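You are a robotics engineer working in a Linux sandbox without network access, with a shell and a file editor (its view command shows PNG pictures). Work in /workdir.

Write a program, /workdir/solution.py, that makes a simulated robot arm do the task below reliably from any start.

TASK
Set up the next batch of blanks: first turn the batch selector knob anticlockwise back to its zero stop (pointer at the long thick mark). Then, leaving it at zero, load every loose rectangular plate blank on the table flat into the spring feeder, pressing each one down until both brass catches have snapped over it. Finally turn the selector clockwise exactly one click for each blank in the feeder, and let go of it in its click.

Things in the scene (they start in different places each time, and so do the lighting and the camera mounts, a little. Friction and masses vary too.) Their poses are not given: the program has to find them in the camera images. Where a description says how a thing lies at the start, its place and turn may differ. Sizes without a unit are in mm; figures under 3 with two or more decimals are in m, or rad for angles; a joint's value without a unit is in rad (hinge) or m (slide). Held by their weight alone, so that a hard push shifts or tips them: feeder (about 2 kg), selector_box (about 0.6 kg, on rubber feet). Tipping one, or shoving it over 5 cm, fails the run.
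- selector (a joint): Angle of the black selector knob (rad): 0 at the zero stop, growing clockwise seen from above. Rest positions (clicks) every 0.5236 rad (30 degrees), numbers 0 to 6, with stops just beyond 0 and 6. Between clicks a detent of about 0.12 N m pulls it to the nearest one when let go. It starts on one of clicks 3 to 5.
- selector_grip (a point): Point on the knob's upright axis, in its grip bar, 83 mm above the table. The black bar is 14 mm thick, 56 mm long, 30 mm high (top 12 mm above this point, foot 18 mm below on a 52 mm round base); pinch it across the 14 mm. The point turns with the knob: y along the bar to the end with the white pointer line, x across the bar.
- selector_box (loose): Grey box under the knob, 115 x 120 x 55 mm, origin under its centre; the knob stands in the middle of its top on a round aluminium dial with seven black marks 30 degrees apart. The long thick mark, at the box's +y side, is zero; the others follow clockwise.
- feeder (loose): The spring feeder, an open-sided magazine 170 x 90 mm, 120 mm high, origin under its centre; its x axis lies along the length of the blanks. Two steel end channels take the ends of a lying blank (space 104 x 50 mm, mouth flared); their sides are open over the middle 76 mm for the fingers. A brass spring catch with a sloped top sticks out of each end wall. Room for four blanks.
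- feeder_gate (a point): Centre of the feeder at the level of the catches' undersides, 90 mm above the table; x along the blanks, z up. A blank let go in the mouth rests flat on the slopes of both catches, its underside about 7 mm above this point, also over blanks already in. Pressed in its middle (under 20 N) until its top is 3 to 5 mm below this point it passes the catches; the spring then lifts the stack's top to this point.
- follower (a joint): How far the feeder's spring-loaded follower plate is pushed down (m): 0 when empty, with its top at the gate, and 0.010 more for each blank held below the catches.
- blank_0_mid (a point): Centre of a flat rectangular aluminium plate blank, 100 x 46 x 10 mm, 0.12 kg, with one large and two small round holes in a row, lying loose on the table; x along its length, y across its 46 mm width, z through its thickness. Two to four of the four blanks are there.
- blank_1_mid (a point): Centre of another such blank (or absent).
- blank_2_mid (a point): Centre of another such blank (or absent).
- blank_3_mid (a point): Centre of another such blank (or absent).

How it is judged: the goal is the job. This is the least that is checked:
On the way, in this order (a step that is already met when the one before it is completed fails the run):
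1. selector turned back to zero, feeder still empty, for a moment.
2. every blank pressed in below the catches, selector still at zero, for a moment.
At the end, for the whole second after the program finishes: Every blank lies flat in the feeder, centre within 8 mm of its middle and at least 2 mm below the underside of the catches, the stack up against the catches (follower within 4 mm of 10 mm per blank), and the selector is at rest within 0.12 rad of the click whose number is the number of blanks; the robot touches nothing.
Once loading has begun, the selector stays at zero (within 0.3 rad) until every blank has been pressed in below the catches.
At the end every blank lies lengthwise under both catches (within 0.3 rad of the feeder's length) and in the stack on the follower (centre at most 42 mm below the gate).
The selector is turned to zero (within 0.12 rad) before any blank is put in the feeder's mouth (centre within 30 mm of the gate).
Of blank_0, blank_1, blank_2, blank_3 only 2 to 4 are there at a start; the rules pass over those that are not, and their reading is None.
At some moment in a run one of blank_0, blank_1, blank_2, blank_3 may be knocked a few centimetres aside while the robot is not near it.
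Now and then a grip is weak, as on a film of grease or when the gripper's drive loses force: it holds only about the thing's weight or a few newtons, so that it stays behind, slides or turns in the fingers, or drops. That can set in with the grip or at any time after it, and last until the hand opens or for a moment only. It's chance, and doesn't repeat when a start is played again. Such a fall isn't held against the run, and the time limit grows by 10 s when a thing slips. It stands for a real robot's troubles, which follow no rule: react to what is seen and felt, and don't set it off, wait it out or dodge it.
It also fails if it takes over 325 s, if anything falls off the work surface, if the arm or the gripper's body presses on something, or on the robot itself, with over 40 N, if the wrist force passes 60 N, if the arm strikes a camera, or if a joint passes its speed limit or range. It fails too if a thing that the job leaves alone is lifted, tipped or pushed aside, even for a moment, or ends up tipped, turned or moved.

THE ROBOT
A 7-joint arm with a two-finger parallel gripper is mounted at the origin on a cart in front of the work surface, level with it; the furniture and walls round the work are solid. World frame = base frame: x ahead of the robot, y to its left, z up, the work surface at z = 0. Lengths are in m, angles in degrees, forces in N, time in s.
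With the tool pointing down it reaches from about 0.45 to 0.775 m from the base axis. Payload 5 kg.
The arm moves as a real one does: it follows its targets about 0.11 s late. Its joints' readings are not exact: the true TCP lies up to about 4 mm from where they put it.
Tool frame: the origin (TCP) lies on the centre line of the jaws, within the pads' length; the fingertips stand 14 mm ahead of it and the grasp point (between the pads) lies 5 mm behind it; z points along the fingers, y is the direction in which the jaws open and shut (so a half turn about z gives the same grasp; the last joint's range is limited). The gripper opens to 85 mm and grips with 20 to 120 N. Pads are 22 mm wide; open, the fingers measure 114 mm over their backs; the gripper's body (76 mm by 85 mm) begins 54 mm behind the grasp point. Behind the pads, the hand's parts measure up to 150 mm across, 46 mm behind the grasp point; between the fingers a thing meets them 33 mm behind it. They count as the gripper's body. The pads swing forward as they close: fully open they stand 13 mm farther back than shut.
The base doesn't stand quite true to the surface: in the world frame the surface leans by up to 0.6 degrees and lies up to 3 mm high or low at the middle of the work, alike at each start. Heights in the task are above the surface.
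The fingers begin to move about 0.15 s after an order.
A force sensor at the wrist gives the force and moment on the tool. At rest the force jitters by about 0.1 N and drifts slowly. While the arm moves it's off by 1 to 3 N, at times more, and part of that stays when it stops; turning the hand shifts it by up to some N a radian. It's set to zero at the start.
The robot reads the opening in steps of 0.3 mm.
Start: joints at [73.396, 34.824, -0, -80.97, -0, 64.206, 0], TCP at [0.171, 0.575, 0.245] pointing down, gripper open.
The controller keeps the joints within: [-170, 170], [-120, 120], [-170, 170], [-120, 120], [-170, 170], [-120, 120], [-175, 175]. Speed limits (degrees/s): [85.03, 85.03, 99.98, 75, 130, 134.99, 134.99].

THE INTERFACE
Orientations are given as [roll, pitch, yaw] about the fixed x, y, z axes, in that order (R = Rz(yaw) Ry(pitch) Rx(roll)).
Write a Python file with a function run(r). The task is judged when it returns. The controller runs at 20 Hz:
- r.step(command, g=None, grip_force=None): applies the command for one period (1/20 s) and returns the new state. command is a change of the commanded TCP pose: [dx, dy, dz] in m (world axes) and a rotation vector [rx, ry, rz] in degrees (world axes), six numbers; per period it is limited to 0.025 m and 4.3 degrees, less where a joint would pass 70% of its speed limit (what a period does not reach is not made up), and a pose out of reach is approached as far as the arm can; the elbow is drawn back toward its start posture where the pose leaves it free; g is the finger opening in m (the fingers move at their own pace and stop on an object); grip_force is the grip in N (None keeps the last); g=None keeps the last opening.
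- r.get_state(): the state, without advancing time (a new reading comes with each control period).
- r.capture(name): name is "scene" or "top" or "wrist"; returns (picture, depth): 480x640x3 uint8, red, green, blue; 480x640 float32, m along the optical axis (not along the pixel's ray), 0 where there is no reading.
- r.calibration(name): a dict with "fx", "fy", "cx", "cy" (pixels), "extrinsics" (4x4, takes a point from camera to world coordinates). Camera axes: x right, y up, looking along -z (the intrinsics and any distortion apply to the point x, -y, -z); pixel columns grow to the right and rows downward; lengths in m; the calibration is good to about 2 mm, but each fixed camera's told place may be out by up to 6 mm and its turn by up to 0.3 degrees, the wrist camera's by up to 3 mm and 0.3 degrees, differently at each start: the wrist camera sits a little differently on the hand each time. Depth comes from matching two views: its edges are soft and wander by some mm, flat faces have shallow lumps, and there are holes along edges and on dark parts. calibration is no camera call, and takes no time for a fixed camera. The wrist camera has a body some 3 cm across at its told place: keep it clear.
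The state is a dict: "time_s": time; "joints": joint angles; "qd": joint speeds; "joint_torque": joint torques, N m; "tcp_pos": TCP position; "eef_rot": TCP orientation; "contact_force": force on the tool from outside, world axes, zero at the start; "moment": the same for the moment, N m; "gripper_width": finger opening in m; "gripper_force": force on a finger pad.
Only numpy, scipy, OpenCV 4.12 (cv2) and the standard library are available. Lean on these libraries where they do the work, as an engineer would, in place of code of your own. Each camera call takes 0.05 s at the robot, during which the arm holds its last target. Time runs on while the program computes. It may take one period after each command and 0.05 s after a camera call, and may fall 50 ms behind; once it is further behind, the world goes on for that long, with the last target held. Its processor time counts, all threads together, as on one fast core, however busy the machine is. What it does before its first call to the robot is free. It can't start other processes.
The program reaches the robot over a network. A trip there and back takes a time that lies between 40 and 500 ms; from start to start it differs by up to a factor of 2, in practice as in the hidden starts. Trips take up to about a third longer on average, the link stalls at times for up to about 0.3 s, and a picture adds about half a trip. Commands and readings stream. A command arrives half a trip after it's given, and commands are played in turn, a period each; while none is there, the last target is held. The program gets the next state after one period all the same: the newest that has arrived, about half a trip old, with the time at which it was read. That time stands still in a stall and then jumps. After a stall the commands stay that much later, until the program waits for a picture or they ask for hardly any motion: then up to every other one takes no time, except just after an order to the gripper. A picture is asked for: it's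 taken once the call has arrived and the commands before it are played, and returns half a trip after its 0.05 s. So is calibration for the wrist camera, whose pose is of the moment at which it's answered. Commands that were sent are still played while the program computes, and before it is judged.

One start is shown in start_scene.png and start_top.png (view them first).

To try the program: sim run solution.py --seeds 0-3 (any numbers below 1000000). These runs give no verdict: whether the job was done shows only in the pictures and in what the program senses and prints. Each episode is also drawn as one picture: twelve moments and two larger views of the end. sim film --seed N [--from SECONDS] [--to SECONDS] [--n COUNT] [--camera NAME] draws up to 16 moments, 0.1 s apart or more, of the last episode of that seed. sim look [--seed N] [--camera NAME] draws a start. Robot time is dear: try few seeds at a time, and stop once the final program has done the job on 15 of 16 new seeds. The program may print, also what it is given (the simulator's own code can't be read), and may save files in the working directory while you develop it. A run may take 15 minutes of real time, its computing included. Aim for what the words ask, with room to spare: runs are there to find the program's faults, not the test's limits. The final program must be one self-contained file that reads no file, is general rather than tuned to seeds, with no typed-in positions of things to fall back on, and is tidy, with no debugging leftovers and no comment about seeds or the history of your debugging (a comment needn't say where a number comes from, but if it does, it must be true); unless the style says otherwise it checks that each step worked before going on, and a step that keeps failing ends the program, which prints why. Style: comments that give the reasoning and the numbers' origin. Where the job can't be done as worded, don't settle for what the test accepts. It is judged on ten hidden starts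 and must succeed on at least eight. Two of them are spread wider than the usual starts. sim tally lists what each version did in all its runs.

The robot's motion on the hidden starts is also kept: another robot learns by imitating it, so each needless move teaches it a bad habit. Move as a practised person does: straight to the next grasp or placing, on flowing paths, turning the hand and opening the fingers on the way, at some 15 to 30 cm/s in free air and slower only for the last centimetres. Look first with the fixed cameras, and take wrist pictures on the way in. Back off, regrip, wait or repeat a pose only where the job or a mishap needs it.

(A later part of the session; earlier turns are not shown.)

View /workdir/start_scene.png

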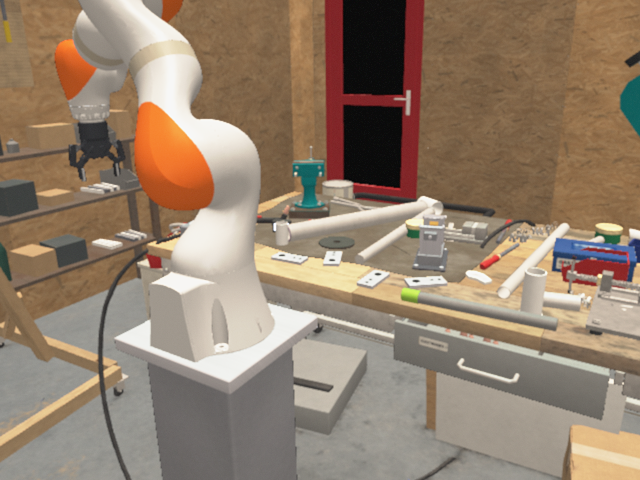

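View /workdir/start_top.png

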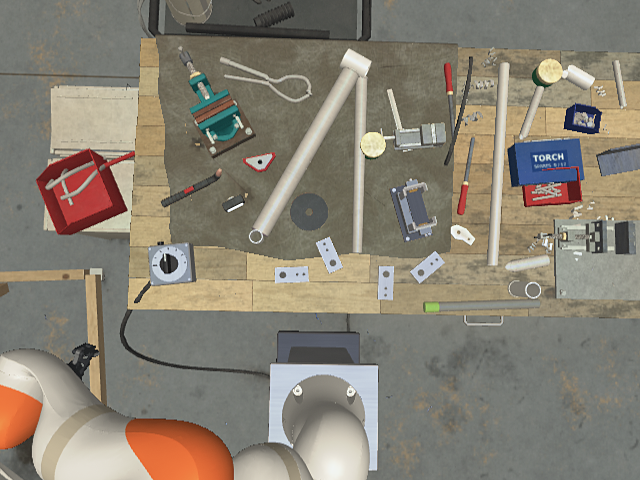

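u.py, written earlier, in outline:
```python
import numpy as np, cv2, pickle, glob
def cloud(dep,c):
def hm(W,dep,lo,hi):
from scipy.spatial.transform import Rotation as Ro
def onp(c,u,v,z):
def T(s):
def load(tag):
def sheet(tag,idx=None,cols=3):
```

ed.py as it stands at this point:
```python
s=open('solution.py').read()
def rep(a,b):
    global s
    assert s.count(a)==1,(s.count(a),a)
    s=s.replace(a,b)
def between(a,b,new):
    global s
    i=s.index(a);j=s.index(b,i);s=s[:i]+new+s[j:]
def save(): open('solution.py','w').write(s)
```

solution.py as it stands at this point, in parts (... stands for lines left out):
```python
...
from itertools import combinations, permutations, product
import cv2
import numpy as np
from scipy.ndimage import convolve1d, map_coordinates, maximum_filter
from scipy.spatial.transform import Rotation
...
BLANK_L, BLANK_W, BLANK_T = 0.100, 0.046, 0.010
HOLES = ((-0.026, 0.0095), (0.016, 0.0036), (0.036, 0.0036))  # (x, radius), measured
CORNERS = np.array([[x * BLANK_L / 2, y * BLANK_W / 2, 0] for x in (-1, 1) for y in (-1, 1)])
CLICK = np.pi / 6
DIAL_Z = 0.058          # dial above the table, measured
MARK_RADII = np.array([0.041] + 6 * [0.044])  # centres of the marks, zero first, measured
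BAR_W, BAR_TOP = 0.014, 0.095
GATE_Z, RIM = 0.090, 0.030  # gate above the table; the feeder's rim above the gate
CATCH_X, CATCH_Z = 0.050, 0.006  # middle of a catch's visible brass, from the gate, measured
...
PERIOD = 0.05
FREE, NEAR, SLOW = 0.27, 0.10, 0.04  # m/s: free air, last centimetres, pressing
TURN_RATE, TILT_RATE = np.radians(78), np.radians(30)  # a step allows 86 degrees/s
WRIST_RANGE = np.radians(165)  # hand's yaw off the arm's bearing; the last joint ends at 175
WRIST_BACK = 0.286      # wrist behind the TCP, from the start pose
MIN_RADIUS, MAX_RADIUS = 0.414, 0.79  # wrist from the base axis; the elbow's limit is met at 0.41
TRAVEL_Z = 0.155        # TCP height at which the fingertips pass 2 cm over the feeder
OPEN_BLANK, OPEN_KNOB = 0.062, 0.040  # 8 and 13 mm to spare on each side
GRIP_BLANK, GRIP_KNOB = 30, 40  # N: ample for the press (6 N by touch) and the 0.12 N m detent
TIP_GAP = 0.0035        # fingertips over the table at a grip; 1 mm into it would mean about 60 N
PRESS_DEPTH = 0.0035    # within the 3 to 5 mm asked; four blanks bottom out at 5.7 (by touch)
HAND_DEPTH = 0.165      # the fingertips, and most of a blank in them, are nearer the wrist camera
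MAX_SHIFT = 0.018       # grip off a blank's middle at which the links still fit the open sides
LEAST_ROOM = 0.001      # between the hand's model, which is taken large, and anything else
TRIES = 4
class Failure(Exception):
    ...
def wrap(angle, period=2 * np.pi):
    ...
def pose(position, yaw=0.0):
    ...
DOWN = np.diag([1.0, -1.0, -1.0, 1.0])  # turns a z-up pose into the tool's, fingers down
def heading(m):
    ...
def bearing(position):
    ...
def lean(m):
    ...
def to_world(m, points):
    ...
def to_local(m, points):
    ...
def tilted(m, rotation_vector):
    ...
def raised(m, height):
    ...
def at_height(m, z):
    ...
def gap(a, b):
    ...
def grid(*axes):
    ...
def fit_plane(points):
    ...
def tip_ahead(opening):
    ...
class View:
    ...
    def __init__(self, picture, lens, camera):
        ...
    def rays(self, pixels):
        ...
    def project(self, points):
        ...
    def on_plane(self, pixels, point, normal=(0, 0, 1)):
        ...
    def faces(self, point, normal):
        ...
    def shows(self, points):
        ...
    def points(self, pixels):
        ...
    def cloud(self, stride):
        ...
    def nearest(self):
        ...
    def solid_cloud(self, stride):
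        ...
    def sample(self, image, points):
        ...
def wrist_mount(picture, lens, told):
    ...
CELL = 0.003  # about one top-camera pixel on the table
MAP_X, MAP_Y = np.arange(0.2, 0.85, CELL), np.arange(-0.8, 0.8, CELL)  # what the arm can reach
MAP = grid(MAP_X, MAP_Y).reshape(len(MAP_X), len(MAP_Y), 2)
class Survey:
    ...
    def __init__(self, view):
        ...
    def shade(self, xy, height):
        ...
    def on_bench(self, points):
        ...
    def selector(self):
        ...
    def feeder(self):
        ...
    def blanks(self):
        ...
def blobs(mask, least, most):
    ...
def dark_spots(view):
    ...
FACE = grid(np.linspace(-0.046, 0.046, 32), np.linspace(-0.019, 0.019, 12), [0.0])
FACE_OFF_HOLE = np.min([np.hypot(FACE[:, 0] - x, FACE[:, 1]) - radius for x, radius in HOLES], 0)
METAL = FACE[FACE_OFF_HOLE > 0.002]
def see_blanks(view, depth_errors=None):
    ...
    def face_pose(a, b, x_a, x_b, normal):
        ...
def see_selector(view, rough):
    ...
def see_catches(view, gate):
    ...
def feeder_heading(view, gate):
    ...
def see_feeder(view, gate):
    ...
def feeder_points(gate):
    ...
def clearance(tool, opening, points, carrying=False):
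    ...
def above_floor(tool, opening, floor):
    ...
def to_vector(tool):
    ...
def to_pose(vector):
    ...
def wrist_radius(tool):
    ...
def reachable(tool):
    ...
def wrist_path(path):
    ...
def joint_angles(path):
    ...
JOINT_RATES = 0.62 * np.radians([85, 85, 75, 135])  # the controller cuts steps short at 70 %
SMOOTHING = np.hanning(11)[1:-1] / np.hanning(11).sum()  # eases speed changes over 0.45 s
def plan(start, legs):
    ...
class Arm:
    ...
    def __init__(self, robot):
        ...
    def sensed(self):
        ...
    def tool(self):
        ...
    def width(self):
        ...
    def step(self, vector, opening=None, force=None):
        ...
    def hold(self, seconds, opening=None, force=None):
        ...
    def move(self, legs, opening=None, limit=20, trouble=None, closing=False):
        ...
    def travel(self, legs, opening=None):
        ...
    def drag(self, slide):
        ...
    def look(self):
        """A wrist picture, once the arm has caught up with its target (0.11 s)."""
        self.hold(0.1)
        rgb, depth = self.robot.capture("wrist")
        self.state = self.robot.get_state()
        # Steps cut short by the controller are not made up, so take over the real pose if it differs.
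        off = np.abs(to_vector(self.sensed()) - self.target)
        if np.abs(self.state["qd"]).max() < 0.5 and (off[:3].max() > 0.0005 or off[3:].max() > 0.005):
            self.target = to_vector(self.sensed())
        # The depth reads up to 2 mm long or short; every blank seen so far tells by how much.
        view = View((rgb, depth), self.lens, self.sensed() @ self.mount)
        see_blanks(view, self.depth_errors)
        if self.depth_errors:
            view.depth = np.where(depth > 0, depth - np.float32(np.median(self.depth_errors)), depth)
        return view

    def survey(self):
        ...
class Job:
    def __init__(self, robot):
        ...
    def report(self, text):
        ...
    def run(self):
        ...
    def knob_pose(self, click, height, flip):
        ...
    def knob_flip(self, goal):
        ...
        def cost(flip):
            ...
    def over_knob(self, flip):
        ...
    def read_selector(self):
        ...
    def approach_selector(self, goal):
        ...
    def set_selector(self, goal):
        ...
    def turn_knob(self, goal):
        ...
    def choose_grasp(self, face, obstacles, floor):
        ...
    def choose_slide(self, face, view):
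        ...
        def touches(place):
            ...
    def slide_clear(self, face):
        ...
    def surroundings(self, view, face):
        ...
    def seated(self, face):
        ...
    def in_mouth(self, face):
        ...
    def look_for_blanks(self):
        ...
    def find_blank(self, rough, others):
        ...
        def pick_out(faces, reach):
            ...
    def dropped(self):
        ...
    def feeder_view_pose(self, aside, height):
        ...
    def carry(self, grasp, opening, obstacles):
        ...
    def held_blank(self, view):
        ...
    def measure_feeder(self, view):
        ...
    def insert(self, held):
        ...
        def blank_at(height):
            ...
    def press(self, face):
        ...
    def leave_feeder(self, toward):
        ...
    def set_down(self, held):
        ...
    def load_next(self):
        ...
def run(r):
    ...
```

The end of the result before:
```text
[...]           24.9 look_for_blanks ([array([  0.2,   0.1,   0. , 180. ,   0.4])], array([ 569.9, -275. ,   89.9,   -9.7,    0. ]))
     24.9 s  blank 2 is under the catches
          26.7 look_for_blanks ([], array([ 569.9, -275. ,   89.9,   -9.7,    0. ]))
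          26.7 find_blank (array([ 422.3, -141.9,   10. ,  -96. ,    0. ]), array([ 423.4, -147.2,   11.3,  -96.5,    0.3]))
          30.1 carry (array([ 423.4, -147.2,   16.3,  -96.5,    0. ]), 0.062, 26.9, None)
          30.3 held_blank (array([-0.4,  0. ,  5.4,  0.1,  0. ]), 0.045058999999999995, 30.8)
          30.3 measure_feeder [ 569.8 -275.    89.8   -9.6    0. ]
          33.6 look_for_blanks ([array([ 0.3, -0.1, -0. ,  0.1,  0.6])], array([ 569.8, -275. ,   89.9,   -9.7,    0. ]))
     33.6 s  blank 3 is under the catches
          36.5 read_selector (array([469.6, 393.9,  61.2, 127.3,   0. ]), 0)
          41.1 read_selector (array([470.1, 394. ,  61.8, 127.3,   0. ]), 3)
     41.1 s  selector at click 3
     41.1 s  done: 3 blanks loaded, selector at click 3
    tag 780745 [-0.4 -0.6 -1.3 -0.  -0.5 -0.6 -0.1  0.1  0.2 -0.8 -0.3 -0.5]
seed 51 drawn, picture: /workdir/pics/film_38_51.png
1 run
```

```bash
cd /workdir; cat > t8.py <<'E'
from u import *
import solution as S
np.set_printoptions(suppress=True,precision=2,linewidth=170)
R=[]
for f in sorted(glob.glob('data/r*')):
    D=load(f[6:12]);L=D['log'];t=np.array([l[2]['time_s'] for l in L]);loose=S.Survey(D['V'][1]).blanks();kn=[]
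    for p,v in zip(D['pics'][2:],D['V'][2:]):
        if p[0]!='wrist':continue
        k=np.searchsorted(t,p[2]['time_s']-.001)-1;off=S.to_vector(T(p[2]))-L[k][0]
        R.append([np.linalg.norm(off[:3])*1000,abs(np.degrees(off[3])),*np.abs(p[2]['qd'])])
        for b in S.see_blanks(v):
            g=min(S.gap(b,l) for l in loose)
            if b[2,3]<.03 and g>.018: kn.append((p[2]['time_s'],round(g*1000)))
    print(f[6:12],kn[:5],end='; ')
R=np.array(R);print();print(np.percentile(R,[50,90,100],axis=0))
E
python3 t8.py
```

```text
168257 [(24.5583, 47), (26.2583, 46)]; 228572 []; 253564 []; 298316 []; 313355 [(25.825, 43), (49.2, 79), (50.1667, 78)]; 394547 []; 414990 []; 453792 [(12.0917, 43)]; 559302 []; 710009 [(16.2083, 161), (17.65, 161), (18.8667, 161)]; 757660 [(13.1333, 165), (14.125, 165), (15.25, 166), (25.3667, 171), (48.3167, 47)]; 772032 []; 780745 []; 791356 []; 872485 []; 941385 [(31.05, 40), (31.975, 39)]; 968552 []; 980125 [(25.9583, 46), (27.5917, 57)]; 
[[0.07 0.01 0.7  0.09 1.08 0.08 0.83 0.07 0.67]
 [0.12 0.02 2.44 0.45 3.44 0.2  2.67 0.35 2.06]
 [0.23 0.06 4.12 1.11 6.51 1.05 5.03 0.81 3.59]]
```

```bash
cd /workdir; python3 - <<'E'
from ed import *
rep("""        if np.abs(self.state["qd"]).max() < 0.5 and (off[:3].max() > 0.0005 or off[3:].max() > 0.005):
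""","""        if off[:3].max() > 0.0007 or off[3:].max() > 0.005:  # well above what is left of the lag
""")
save()
E
sed -n '/def slide_clear/,$p' solution.py; sim run solution.py --seeds 1000-1007
```

```text
    def slide_clear(self, face):
        """Draw a hemmed-in blank into the open.  Returns where it should be now."""
        arm = self.arm
        arm.travel([(pose([*face[:2, 3], 0.27], arm.target[3]) @ DOWN, FREE, 0)], 0.085)
        choice = self.choose_slide(face, arm.look())
        if choice is None:
            raise Failure("no room for the fingers round the blank at %s" % face[:3, 3].round(2))
        tool, slide = choice
        away = pose([0, 0, -0.15])
        arm.travel([(tool @ away, FREE, 0.02), (raised(tool, 0.02), 0.2, 0), (raised(tool, 0.002), SLOW, 0)], 0.0)
        arm.drag(slide)
        arm.travel([(arm.tool @ away, FREE, 0)])
        return pose(slide) @ face

    def surroundings(self, view, face):
        """Points of everything that stands on the table round a blank, and the table's height."""
        cloud = view.solid_cloud(3)
        cloud = cloud[(cloud[:, 2] > -0.015) & (cloud[:, 2] < self.arm.target[2] - 0.032)]  # not the fingers
        low = cloud[(cloud[:, 2] < 0.015) & (np.linalg.norm(cloud[:, :2] - face[:2, 3], axis=1) < 0.15)]
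        centre, normal = fit_plane(low[low[:, 2] < np.percentile(low[:, 2], 30) + 0.003])
        floor = centre[2] - (face[:2, 3] - centre[:2]) @ normal[:2] / normal[2]
        x, y, z = np.abs(to_local(face, cloud)).T
        # The blank itself, with its blurred edge, is no obstacle.
        itself = (x < BLANK_L / 2 + 0.005) & (y < BLANK_W / 2 + 0.004) & (z < BLANK_T + 0.003)
        cloud = cloud[((cloud - centre) @ normal > 0.004) & ~itself]
        cloud = cloud[np.unique(np.round(cloud / 0.003) @ [1, 1e3, 1e6], return_index=True)[1]]
        return np.vstack([cloud, feeder_points(self.gate)]), floor

    def seated(self, face):
        """Whether a blank lies in the feeder with both ends under the catches."""
        ends = to_local(self.gate, to_world(face, [[-0.045, 0, 0], [0.045, 0, 0]]))
        return gap(face, self.gate) < 0.008 and np.abs(ends[:, 2]).max() < 0.004

    def in_mouth(self, face):
        """Whether a blank lies lengthwise and below the rim, so that a press will take it in."""
        corners = to_local(self.gate, to_world(face, CORNERS))
        return (gap(face, self.gate) < 0.02 and abs(wrap(heading(face) - heading(self.gate), np.pi)) < 0.17
                and np.abs(corners[:, 2]).max() < RIM - 0.002 and not self.seated(face))

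    def look_for_blanks(self):
        """A wrist picture and the blanks in it.  If the feeder shows too, its pose is updated."""
        view = self.arm.look()
        faces = see_blanks(view)
        # A blank that lies on the catches or the rim would be mistaken for the top of the stack.
        covered = any(gap(face, self.gate) < 0.07 and to_world(face, CORNERS)[:, 2].max() > self.gate[2, 3] + 0.005
                      for face in faces)
        if gap(self.arm.tool, self.gate) < 0.12 and not covered:
            gate = see_feeder(view, self.gate)
            self.gate = self.gate if gate is None else gate
        return view, faces

    def find_blank(self, rough, others):
        """Go over the blank last known at `rough` and measure it: (top face, picture)."""
        def pick_out(faces, reach):
            # One that lies where another blank is known to be is not the one sought.
            faces = [f for f in faces if gap(f, rough) < reach and not self.seated(f)
                     and all(gap(f, other) > min(0.02, gap(f, rough)) for other in others)]
            return min(faces, key=lambda f: gap(f, rough), default=None)

        arm = self.arm
        level = pose(rough[:3, 3], heading(rough))
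        tool = self.choose_grasp(level, feeder_points(self.gate), -1)[0]
        # Away from the feeder the tallest thing is the knob, and the look can be closer.
        height = TRAVEL_Z if gap(rough, self.gate) < 0.25 else 0.13
        over = at_height(tool, max(height, rough[2, 3] + 0.08))
        # After a mishap the hand may be low: it then rises before it moves across.
        clear = max(over[2, 3], TRAVEL_Z if gap(arm.tool, over) > 0.03 else 0)
        rise = [(at_height(arm.tool, clear), FREE, 0.03)] if arm.target[2] < clear - 0.002 else []
        arm.travel(rise + [(over, FREE, 0)], OPEN_BLANK)
        view, faces = self.look_for_blanks()
        face = pick_out(faces, 0.12)
        if face is not None and gap(face, rough) > 0.025:
            self.report("the blank lies %.0f mm from where it was expected" % (1000 * gap(face, rough)))
        if face is not None and gap(face, over) < 0.06:
            return face, view
        if face is None:
            self.report("the blank is not where it was: looking from higher up")
            arm.travel([(at_height(over, 0.32) @ pose([0.02, 0, 0]), FREE, 0)], 0.085)
            face = pick_out(see_blanks(arm.look()), 0.5)
        if face is None:
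            self.report("asking the top camera")
            arm.travel([(at_height(self.over_knob(self.knob_flip(0)), 0.25), FREE, 0)])
            face = pick_out(arm.survey().blanks(), 2.0)
        if face is None:
            raise Failure("a blank is lost; it was last near %s" % rough[:3, 3].round(2))
        return face, None

    def dropped(self):
        return not BLANK_W - 0.004 < self.arm.width < BLANK_W + 0.02

    def feeder_view_pose(self, aside, height):
        """Where to look at the feeder from.

        With the TCP 37 mm short of the gate the camera is over the far catch, and sees it past
        the rim and past a blank in the hand.
        """
        return self.gate @ pose([-0.037, aside, height]) @ DOWN

    def carry(self, grasp, opening, obstacles):
        """Grip the blank and take it to the feeder.  Returns None, or why it stopped."""
        arm = self.arm
        # Small corrections blend into the descent; large ones are made before it.
        far = gap(grasp, arm.tool) > 0.02 or np.abs(to_vector(grasp) - arm.target)[3:].max() > 0.2
        back = grasp @ pose([0, 0, -0.02])
        lined_up = min(arm.target[2], TRAVEL_Z) - 0.01 if far else 0.09
        via = at_height(grasp @ pose([0, 0, -0.05]), max(lined_up, grasp[2, 3] + 0.05))
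        if arm.move([(via, FREE, 0.02), (back, 0.2, 0), (grasp, 0.07, 0)], opening, limit=12):
            return "blocked"
        arm.hold(0.25, BLANK_W - 0.016, GRIP_BLANK)
        goal = self.feeder_view_pose(0, 0.08)
        top = at_height(grasp, max(goal[2, 3], grasp[2, 3] + 0.05))
        tall = obstacles[obstacles[:, 2] > grasp[2, 3] + 0.015]
        for radius in (0.12, 0.08, 0.05, 0.02):  # the widest arc that is clear
            legs = [(raised(grasp, 0.01), NEAR, 0), (top, FREE, radius), (goal, FREE, 0)]
            bend = [v for v in plan(arm.target, legs)[::2] if gap(to_pose(v), grasp) > 0.003]
            if all(clearance(to_pose(v), BLANK_W, tall, True) > 0.012 for v in bend):
                break
        return arm.move(legs, limit=25, trouble=self.dropped, closing=True)

    def held_blank(self, view):
        """Pose of the blank in the hand, in the tool's frame with x forward, or None."""
        for face in see_blanks(view):
            held = np.linalg.inv(self.arm.sensed()) @ face
            if np.linalg.norm(held[:3, 3]) < 0.055:
                if lean(held) < np.radians(1.5):  # no more than the depth's lumps
                    held = DOWN @ pose(to_local(DOWN, held[:3, 3]), -heading(held))
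                return held if held[0, 0] > 0 else held @ pose([0, 0, 0], np.pi)
        return None

    def measure_feeder(self, view):
        for _ in range(TRIES):
            gate = see_feeder(view, self.gate)
            if gate is not None:
                self.gate = gate
                return
            # From higher up and to one side, both catches show beside the held blank.
            self.arm.travel([(at_height(self.feeder_view_pose(0.075, 0), self.arm.target[2] + 0.03), FREE, 0)])
            view = self.arm.look()
        raise Failure("cannot make out the feeder's catches")

    def insert(self, held):
        """Lower the held blank through the mouth, push it past the catches and let go."""
        def blank_at(height):
            return raised(self.gate, height) @ np.linalg.inv(held)

        arm = self.arm
        stopped = arm.move([(blank_at(RIM + BLANK_T + 0.014), 0.2, 0.012), (blank_at(0.024), NEAR, 0),
                            (blank_at(-PRESS_DEPTH), SLOW, 0)], limit=22, trouble=self.dropped)
        if stopped:
            self.report("inserting: " + stopped)
        else:
            arm.hold(0.1)
        arm.hold(0.2, OPEN_BLANK)

    def press(self, face):
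        """Press a blank that lies in the mouth past the catches with the shut fingertips."""
        arm = self.arm
        # If one end is already in, press toward the higher one, 2 cm at most.
        middle = to_world(face, [np.clip(0.2 * face[2, 0], -0.02, 0.02), 0, 0])
        tool = pose([*middle[:2], self.gate[2, 3] + tip_ahead(0)], heading(self.gate)) @ DOWN
        top = middle[2] - self.gate[2, 3]
        if arm.move([(raised(tool, RIM + 0.025), 0.2, 0.012), (raised(tool, top + 0.006), NEAR, 0),
                     (raised(tool, -PRESS_DEPTH), SLOW, 0)], 0.0, limit=22):
            self.report("pressing: blocked")
        else:
            arm.hold(0.1)

    def leave_feeder(self, toward):
        """Rise out of the feeder toward the next errand, to where it is still in view."""
        arm = self.arm
        clear = at_height(arm.tool, max(arm.target[2], self.gate[2, 3] + RIM + 0.03))
        aside = np.clip(to_local(self.gate, toward[:3, 3])[1], -0.06, 0.06)
        arm.travel([(raised(arm.tool, 0.008), NEAR, 0), (clear, FREE, 0.015),
                    (self.feeder_view_pose(aside, 0.10), FREE, 0)], OPEN_BLANK)

    def set_down(self, held):
        """Lay a badly held blank back where one has been gripped before.  Returns that place."""
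        arm = self.arm
        # The hand stays upright and stops with the blank's lowest corner 3 mm over the table.  If
        # the camera cannot make the blank out, it may be hanging straight down.
        shift, hang = 0, 0.07
        if held is not None:
            shift, hang = held[0, 3], to_world(held, CORNERS - [0, 0, BLANK_T])[:, 2].max()
        tool = raised(self.spare_place @ DOWN @ pose([-shift, 0, 0]), max(hang, tip_ahead(0)) + 0.003)
        high = max(arm.target[2], self.gate[2, 3] + RIM + hang + 0.02)
        arm.move([(at_height(arm.tool, high), FREE, 0.01), (at_height(tool, high), FREE, 0.03),
                  (raised(tool, 0.02), 0.2, 0), (tool, SLOW, 0)], limit=15)
        arm.hold(0.3, OPEN_BLANK)
        return raised(self.spare_place, BLANK_T)

    def load_next(self):
        """Take the nearest loose blank and see it into the feeder, whatever befalls it."""
        arm = self.arm
        self.loose.sort(key=lambda face: gap(face, arm.tool))
        face, view = self.loose.pop(0), None
        onward = min(self.loose, key=lambda other: gap(other, self.gate), default=self.dial)
        for _ in range(3 * TRIES):
            if view is None:
                face, view = self.find_blank(face, self.loose)
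                continue
            if self.in_mouth(face):
                self.report("the blank rests in the mouth: pressing it")
                self.press(face)
            else:
                obstacles, floor = self.surroundings(view, face)
                grasp, opening, room = self.choose_grasp(face, obstacles, floor)
                if room < LEAST_ROOM:
                    self.report("the blank is hemmed in: sliding it clear")
                    face, view = self.slide_clear(face), None
                    continue
                in_the_open = room > 0.006 and gap(grasp, face) < 0.01 and face[2, 3] < floor + 0.015
                if in_the_open or self.spare_place is None:
                    self.spare_place = pose([*face[:2, 3], floor], heading(grasp))
                stopped, view = self.carry(grasp, opening, obstacles), None
                if stopped:
                    self.report("fetching the blank: " + stopped)
                    face = pose([*arm.state["tcp_pos"][:2], face[2, 3]], heading(arm.sensed()))
                    continue
                seen = arm.look()
                held = self.held_blank(seen)
                if self.dropped():
                    self.report("the blank is not in the hand")
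                    face = pose([*arm.target[:2], face[2, 3]], arm.target[3])
                    continue
                if held is None or abs(held[0, 3]) > MAX_SHIFT or lean(held) > np.radians(15) \
                        or not reachable(self.gate @ np.linalg.inv(held)):
                    self.report("the blank is badly held: laying it down")
                    face = self.set_down(held)
                    continue
                self.measure_feeder(seen)
                self.insert(held)
            # The stack looks the same with one blank more or less, so a blank counts only if the
            # fingertips took it down to the gate and it does not lie about afterward.
            pushed = arm.target[2] - tip_ahead(arm.width) < self.gate[2, 3]
            self.leave_feeder(onward)
            view, faces = self.look_for_blanks()
            strays = [f for f in faces if not self.seated(f) and gap(f, self.gate) < 0.07]
            if strays:
                face = strays[0]
            elif pushed and any(self.seated(f) for f in faces):
                self.loaded += 1
                self.report("blank %d is under the catches" % self.loaded)
                # The feeder may have hidden a blank from the top camera.
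                self.loose = self.loose or [f for f in faces if not self.seated(f)]
                return
            else:
                face, view = self.gate, None
        raise Failure("a blank would not go into the feeder")


def run(r):
    try:
        Job(r).run()
    except Failure as failure:
        print("Stopped:", failure)
seed 1000: ran (50.54 s, 0.56 s of it while the program computed)
  peaks (forces smoothed over 0.04 s; joint_speed as a share of its limit): {'wrist_N': 14.97, 'joint_speed': 0.62}
  printed:
      7.2 s  selector at click 0
     16.0 s  blank 1 is under the catches
     24.2 s  blank 2 is under the catches
     32.7 s  blank 3 is under the catches
     41.6 s  blank 4 is under the catches
     49.2 s  selector at click 4
     49.2 s  done: 4 blanks loaded, selector at click 4
seed 1001: ran (41.74 s, 0.46 s of it while the program computed)
  peaks (forces smoothed over 0.04 s; joint_speed as a share of its limit): {'wrist_N': 13.06, 'joint_speed': 0.53}
  printed:
      7.2 s  selector at click 0
     13.0 s  the blank is not in the hand
     13.8 s  the blank lies 34 mm from where it was expected
     13.8 s  the blank rests in the mouth: pressing it
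     16.4 s  blank 1 is under the catches
     24.9 s  blank 2 is under the catches
     33.0 s  blank 3 is under the catches
     40.4 s  selector at click 3
     40.4 s  done: 3 blanks loaded, selector at click 3
seed 1002: ran (51.16 s, 0.63 s of it while the program computed)
  peaks (forces smoothed over 0.04 s; joint_speed as a share of its limit): {'wrist_N': 12.87, 'joint_speed': 0.59}
  printed:
      9.7 s  selector at click 0
     18.2 s  blank 1 is under the catches
     26.1 s  blank 2 is under the catches
     34.3 s  blank 3 is under the catches
     42.3 s  blank 4 is under the catches
     49.8 s  selector at click 4
     49.8 s  done: 4 blanks loaded, selector at click 4
seed 1003: ran (50.82 s, 0.83 s of it while the program computed)
  peaks (forces smoothed over 0.04 s; joint_speed as a share of its limit): {'wrist_N': 13.5, 'joint_speed': 0.62}
  printed:
      8.0 s  selector at click 0
     17.3 s  blank 1 is under the catches
     24.7 s  blank 2 is under the catches
     32.9 s  blank 3 is under the catches
     41.8 s  blank 4 is under the catches
     49.5 s  selector at click 4
     49.5 s  done: 4 blanks loaded, selector at click 4
seed 1004: ran (32.58 s, 0.4 s of it while the program computed)
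  peaks (forces smoothed over 0.04 s; joint_speed as a share of its limit): {'wrist_N': 11.28, 'joint_speed': 0.62}
  printed:
      7.0 s  selector at click 0
     16.3 s  blank 1 is under the catches
     24.1 s  blank 2 is under the catches
     31.3 s  selector at click 2
     31.3 s  done: 2 blanks loaded, selector at click 2
seed 1005: ran (50.43 s, 0.5 s of it while the program computed)
  peaks (forces smoothed over 0.04 s; joint_speed as a share of its limit): {'wrist_N': 14.17, 'joint_speed': 0.62}
  printed:
      7.6 s  selector at click 0
     16.9 s  blank 1 is under the catches
     24.7 s  blank 2 is under the catches
     33.0 s  blank 3 is under the catches
     41.2 s  blank 4 is under the catches
     49.1 s  selector at click 4
     49.1 s  done: 4 blanks loaded, selector at click 4
seed 1006: ran (51.37 s, 0.53 s of it while the program computed)
  peaks (forces smoothed over 0.04 s; joint_speed as a share of its limit): {'wrist_N': 19.92, 'joint_speed': 0.62}
  printed:
      8.4 s  selector at click 0
     17.1 s  blank 1 is under the catches
     25.7 s  blank 2 is under the catches
     33.9 s  blank 3 is under the catches
     42.6 s  blank 4 is under the catches
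     50.0 s  selector at click 4
     50.0 s  done: 4 blanks loaded, selector at click 4
seed 1007: ran (32.62 s, 0.45 s of it while the program computed)
  peaks (forces smoothed over 0.04 s; joint_speed as a share of its limit): {'wrist_N': 13.15, 'joint_speed': 0.61}
  printed:
      7.0 s  selector at click 0
     16.1 s  blank 1 is under the catches
     23.7 s  blank 2 is under the catches
     31.3 s  selector at click 2
     31.3 s  done: 2 blanks loaded, selector at click 2
seed 1000 drawn, picture: /workdir/pics/film_46_1000.png
seed 1001 drawn, picture: /workdir/pics/film_46_1001.png
seed 1002 drawn, picture: /workdir/pics/film_46_1002.png
seed 1003 drawn, picture: /workdir/pics/film_46_1003.png
seed 1004 drawn, picture: /workdir/pics/film_46_1004.png
seed 1005 drawn, picture: /workdir/pics/film_46_1005.png
seed 1006 drawn, picture: /workdir/pics/film_46_1006.png
seed 1007 drawn, picture: /workdir/pics/film_46_1007.png
8 run
```

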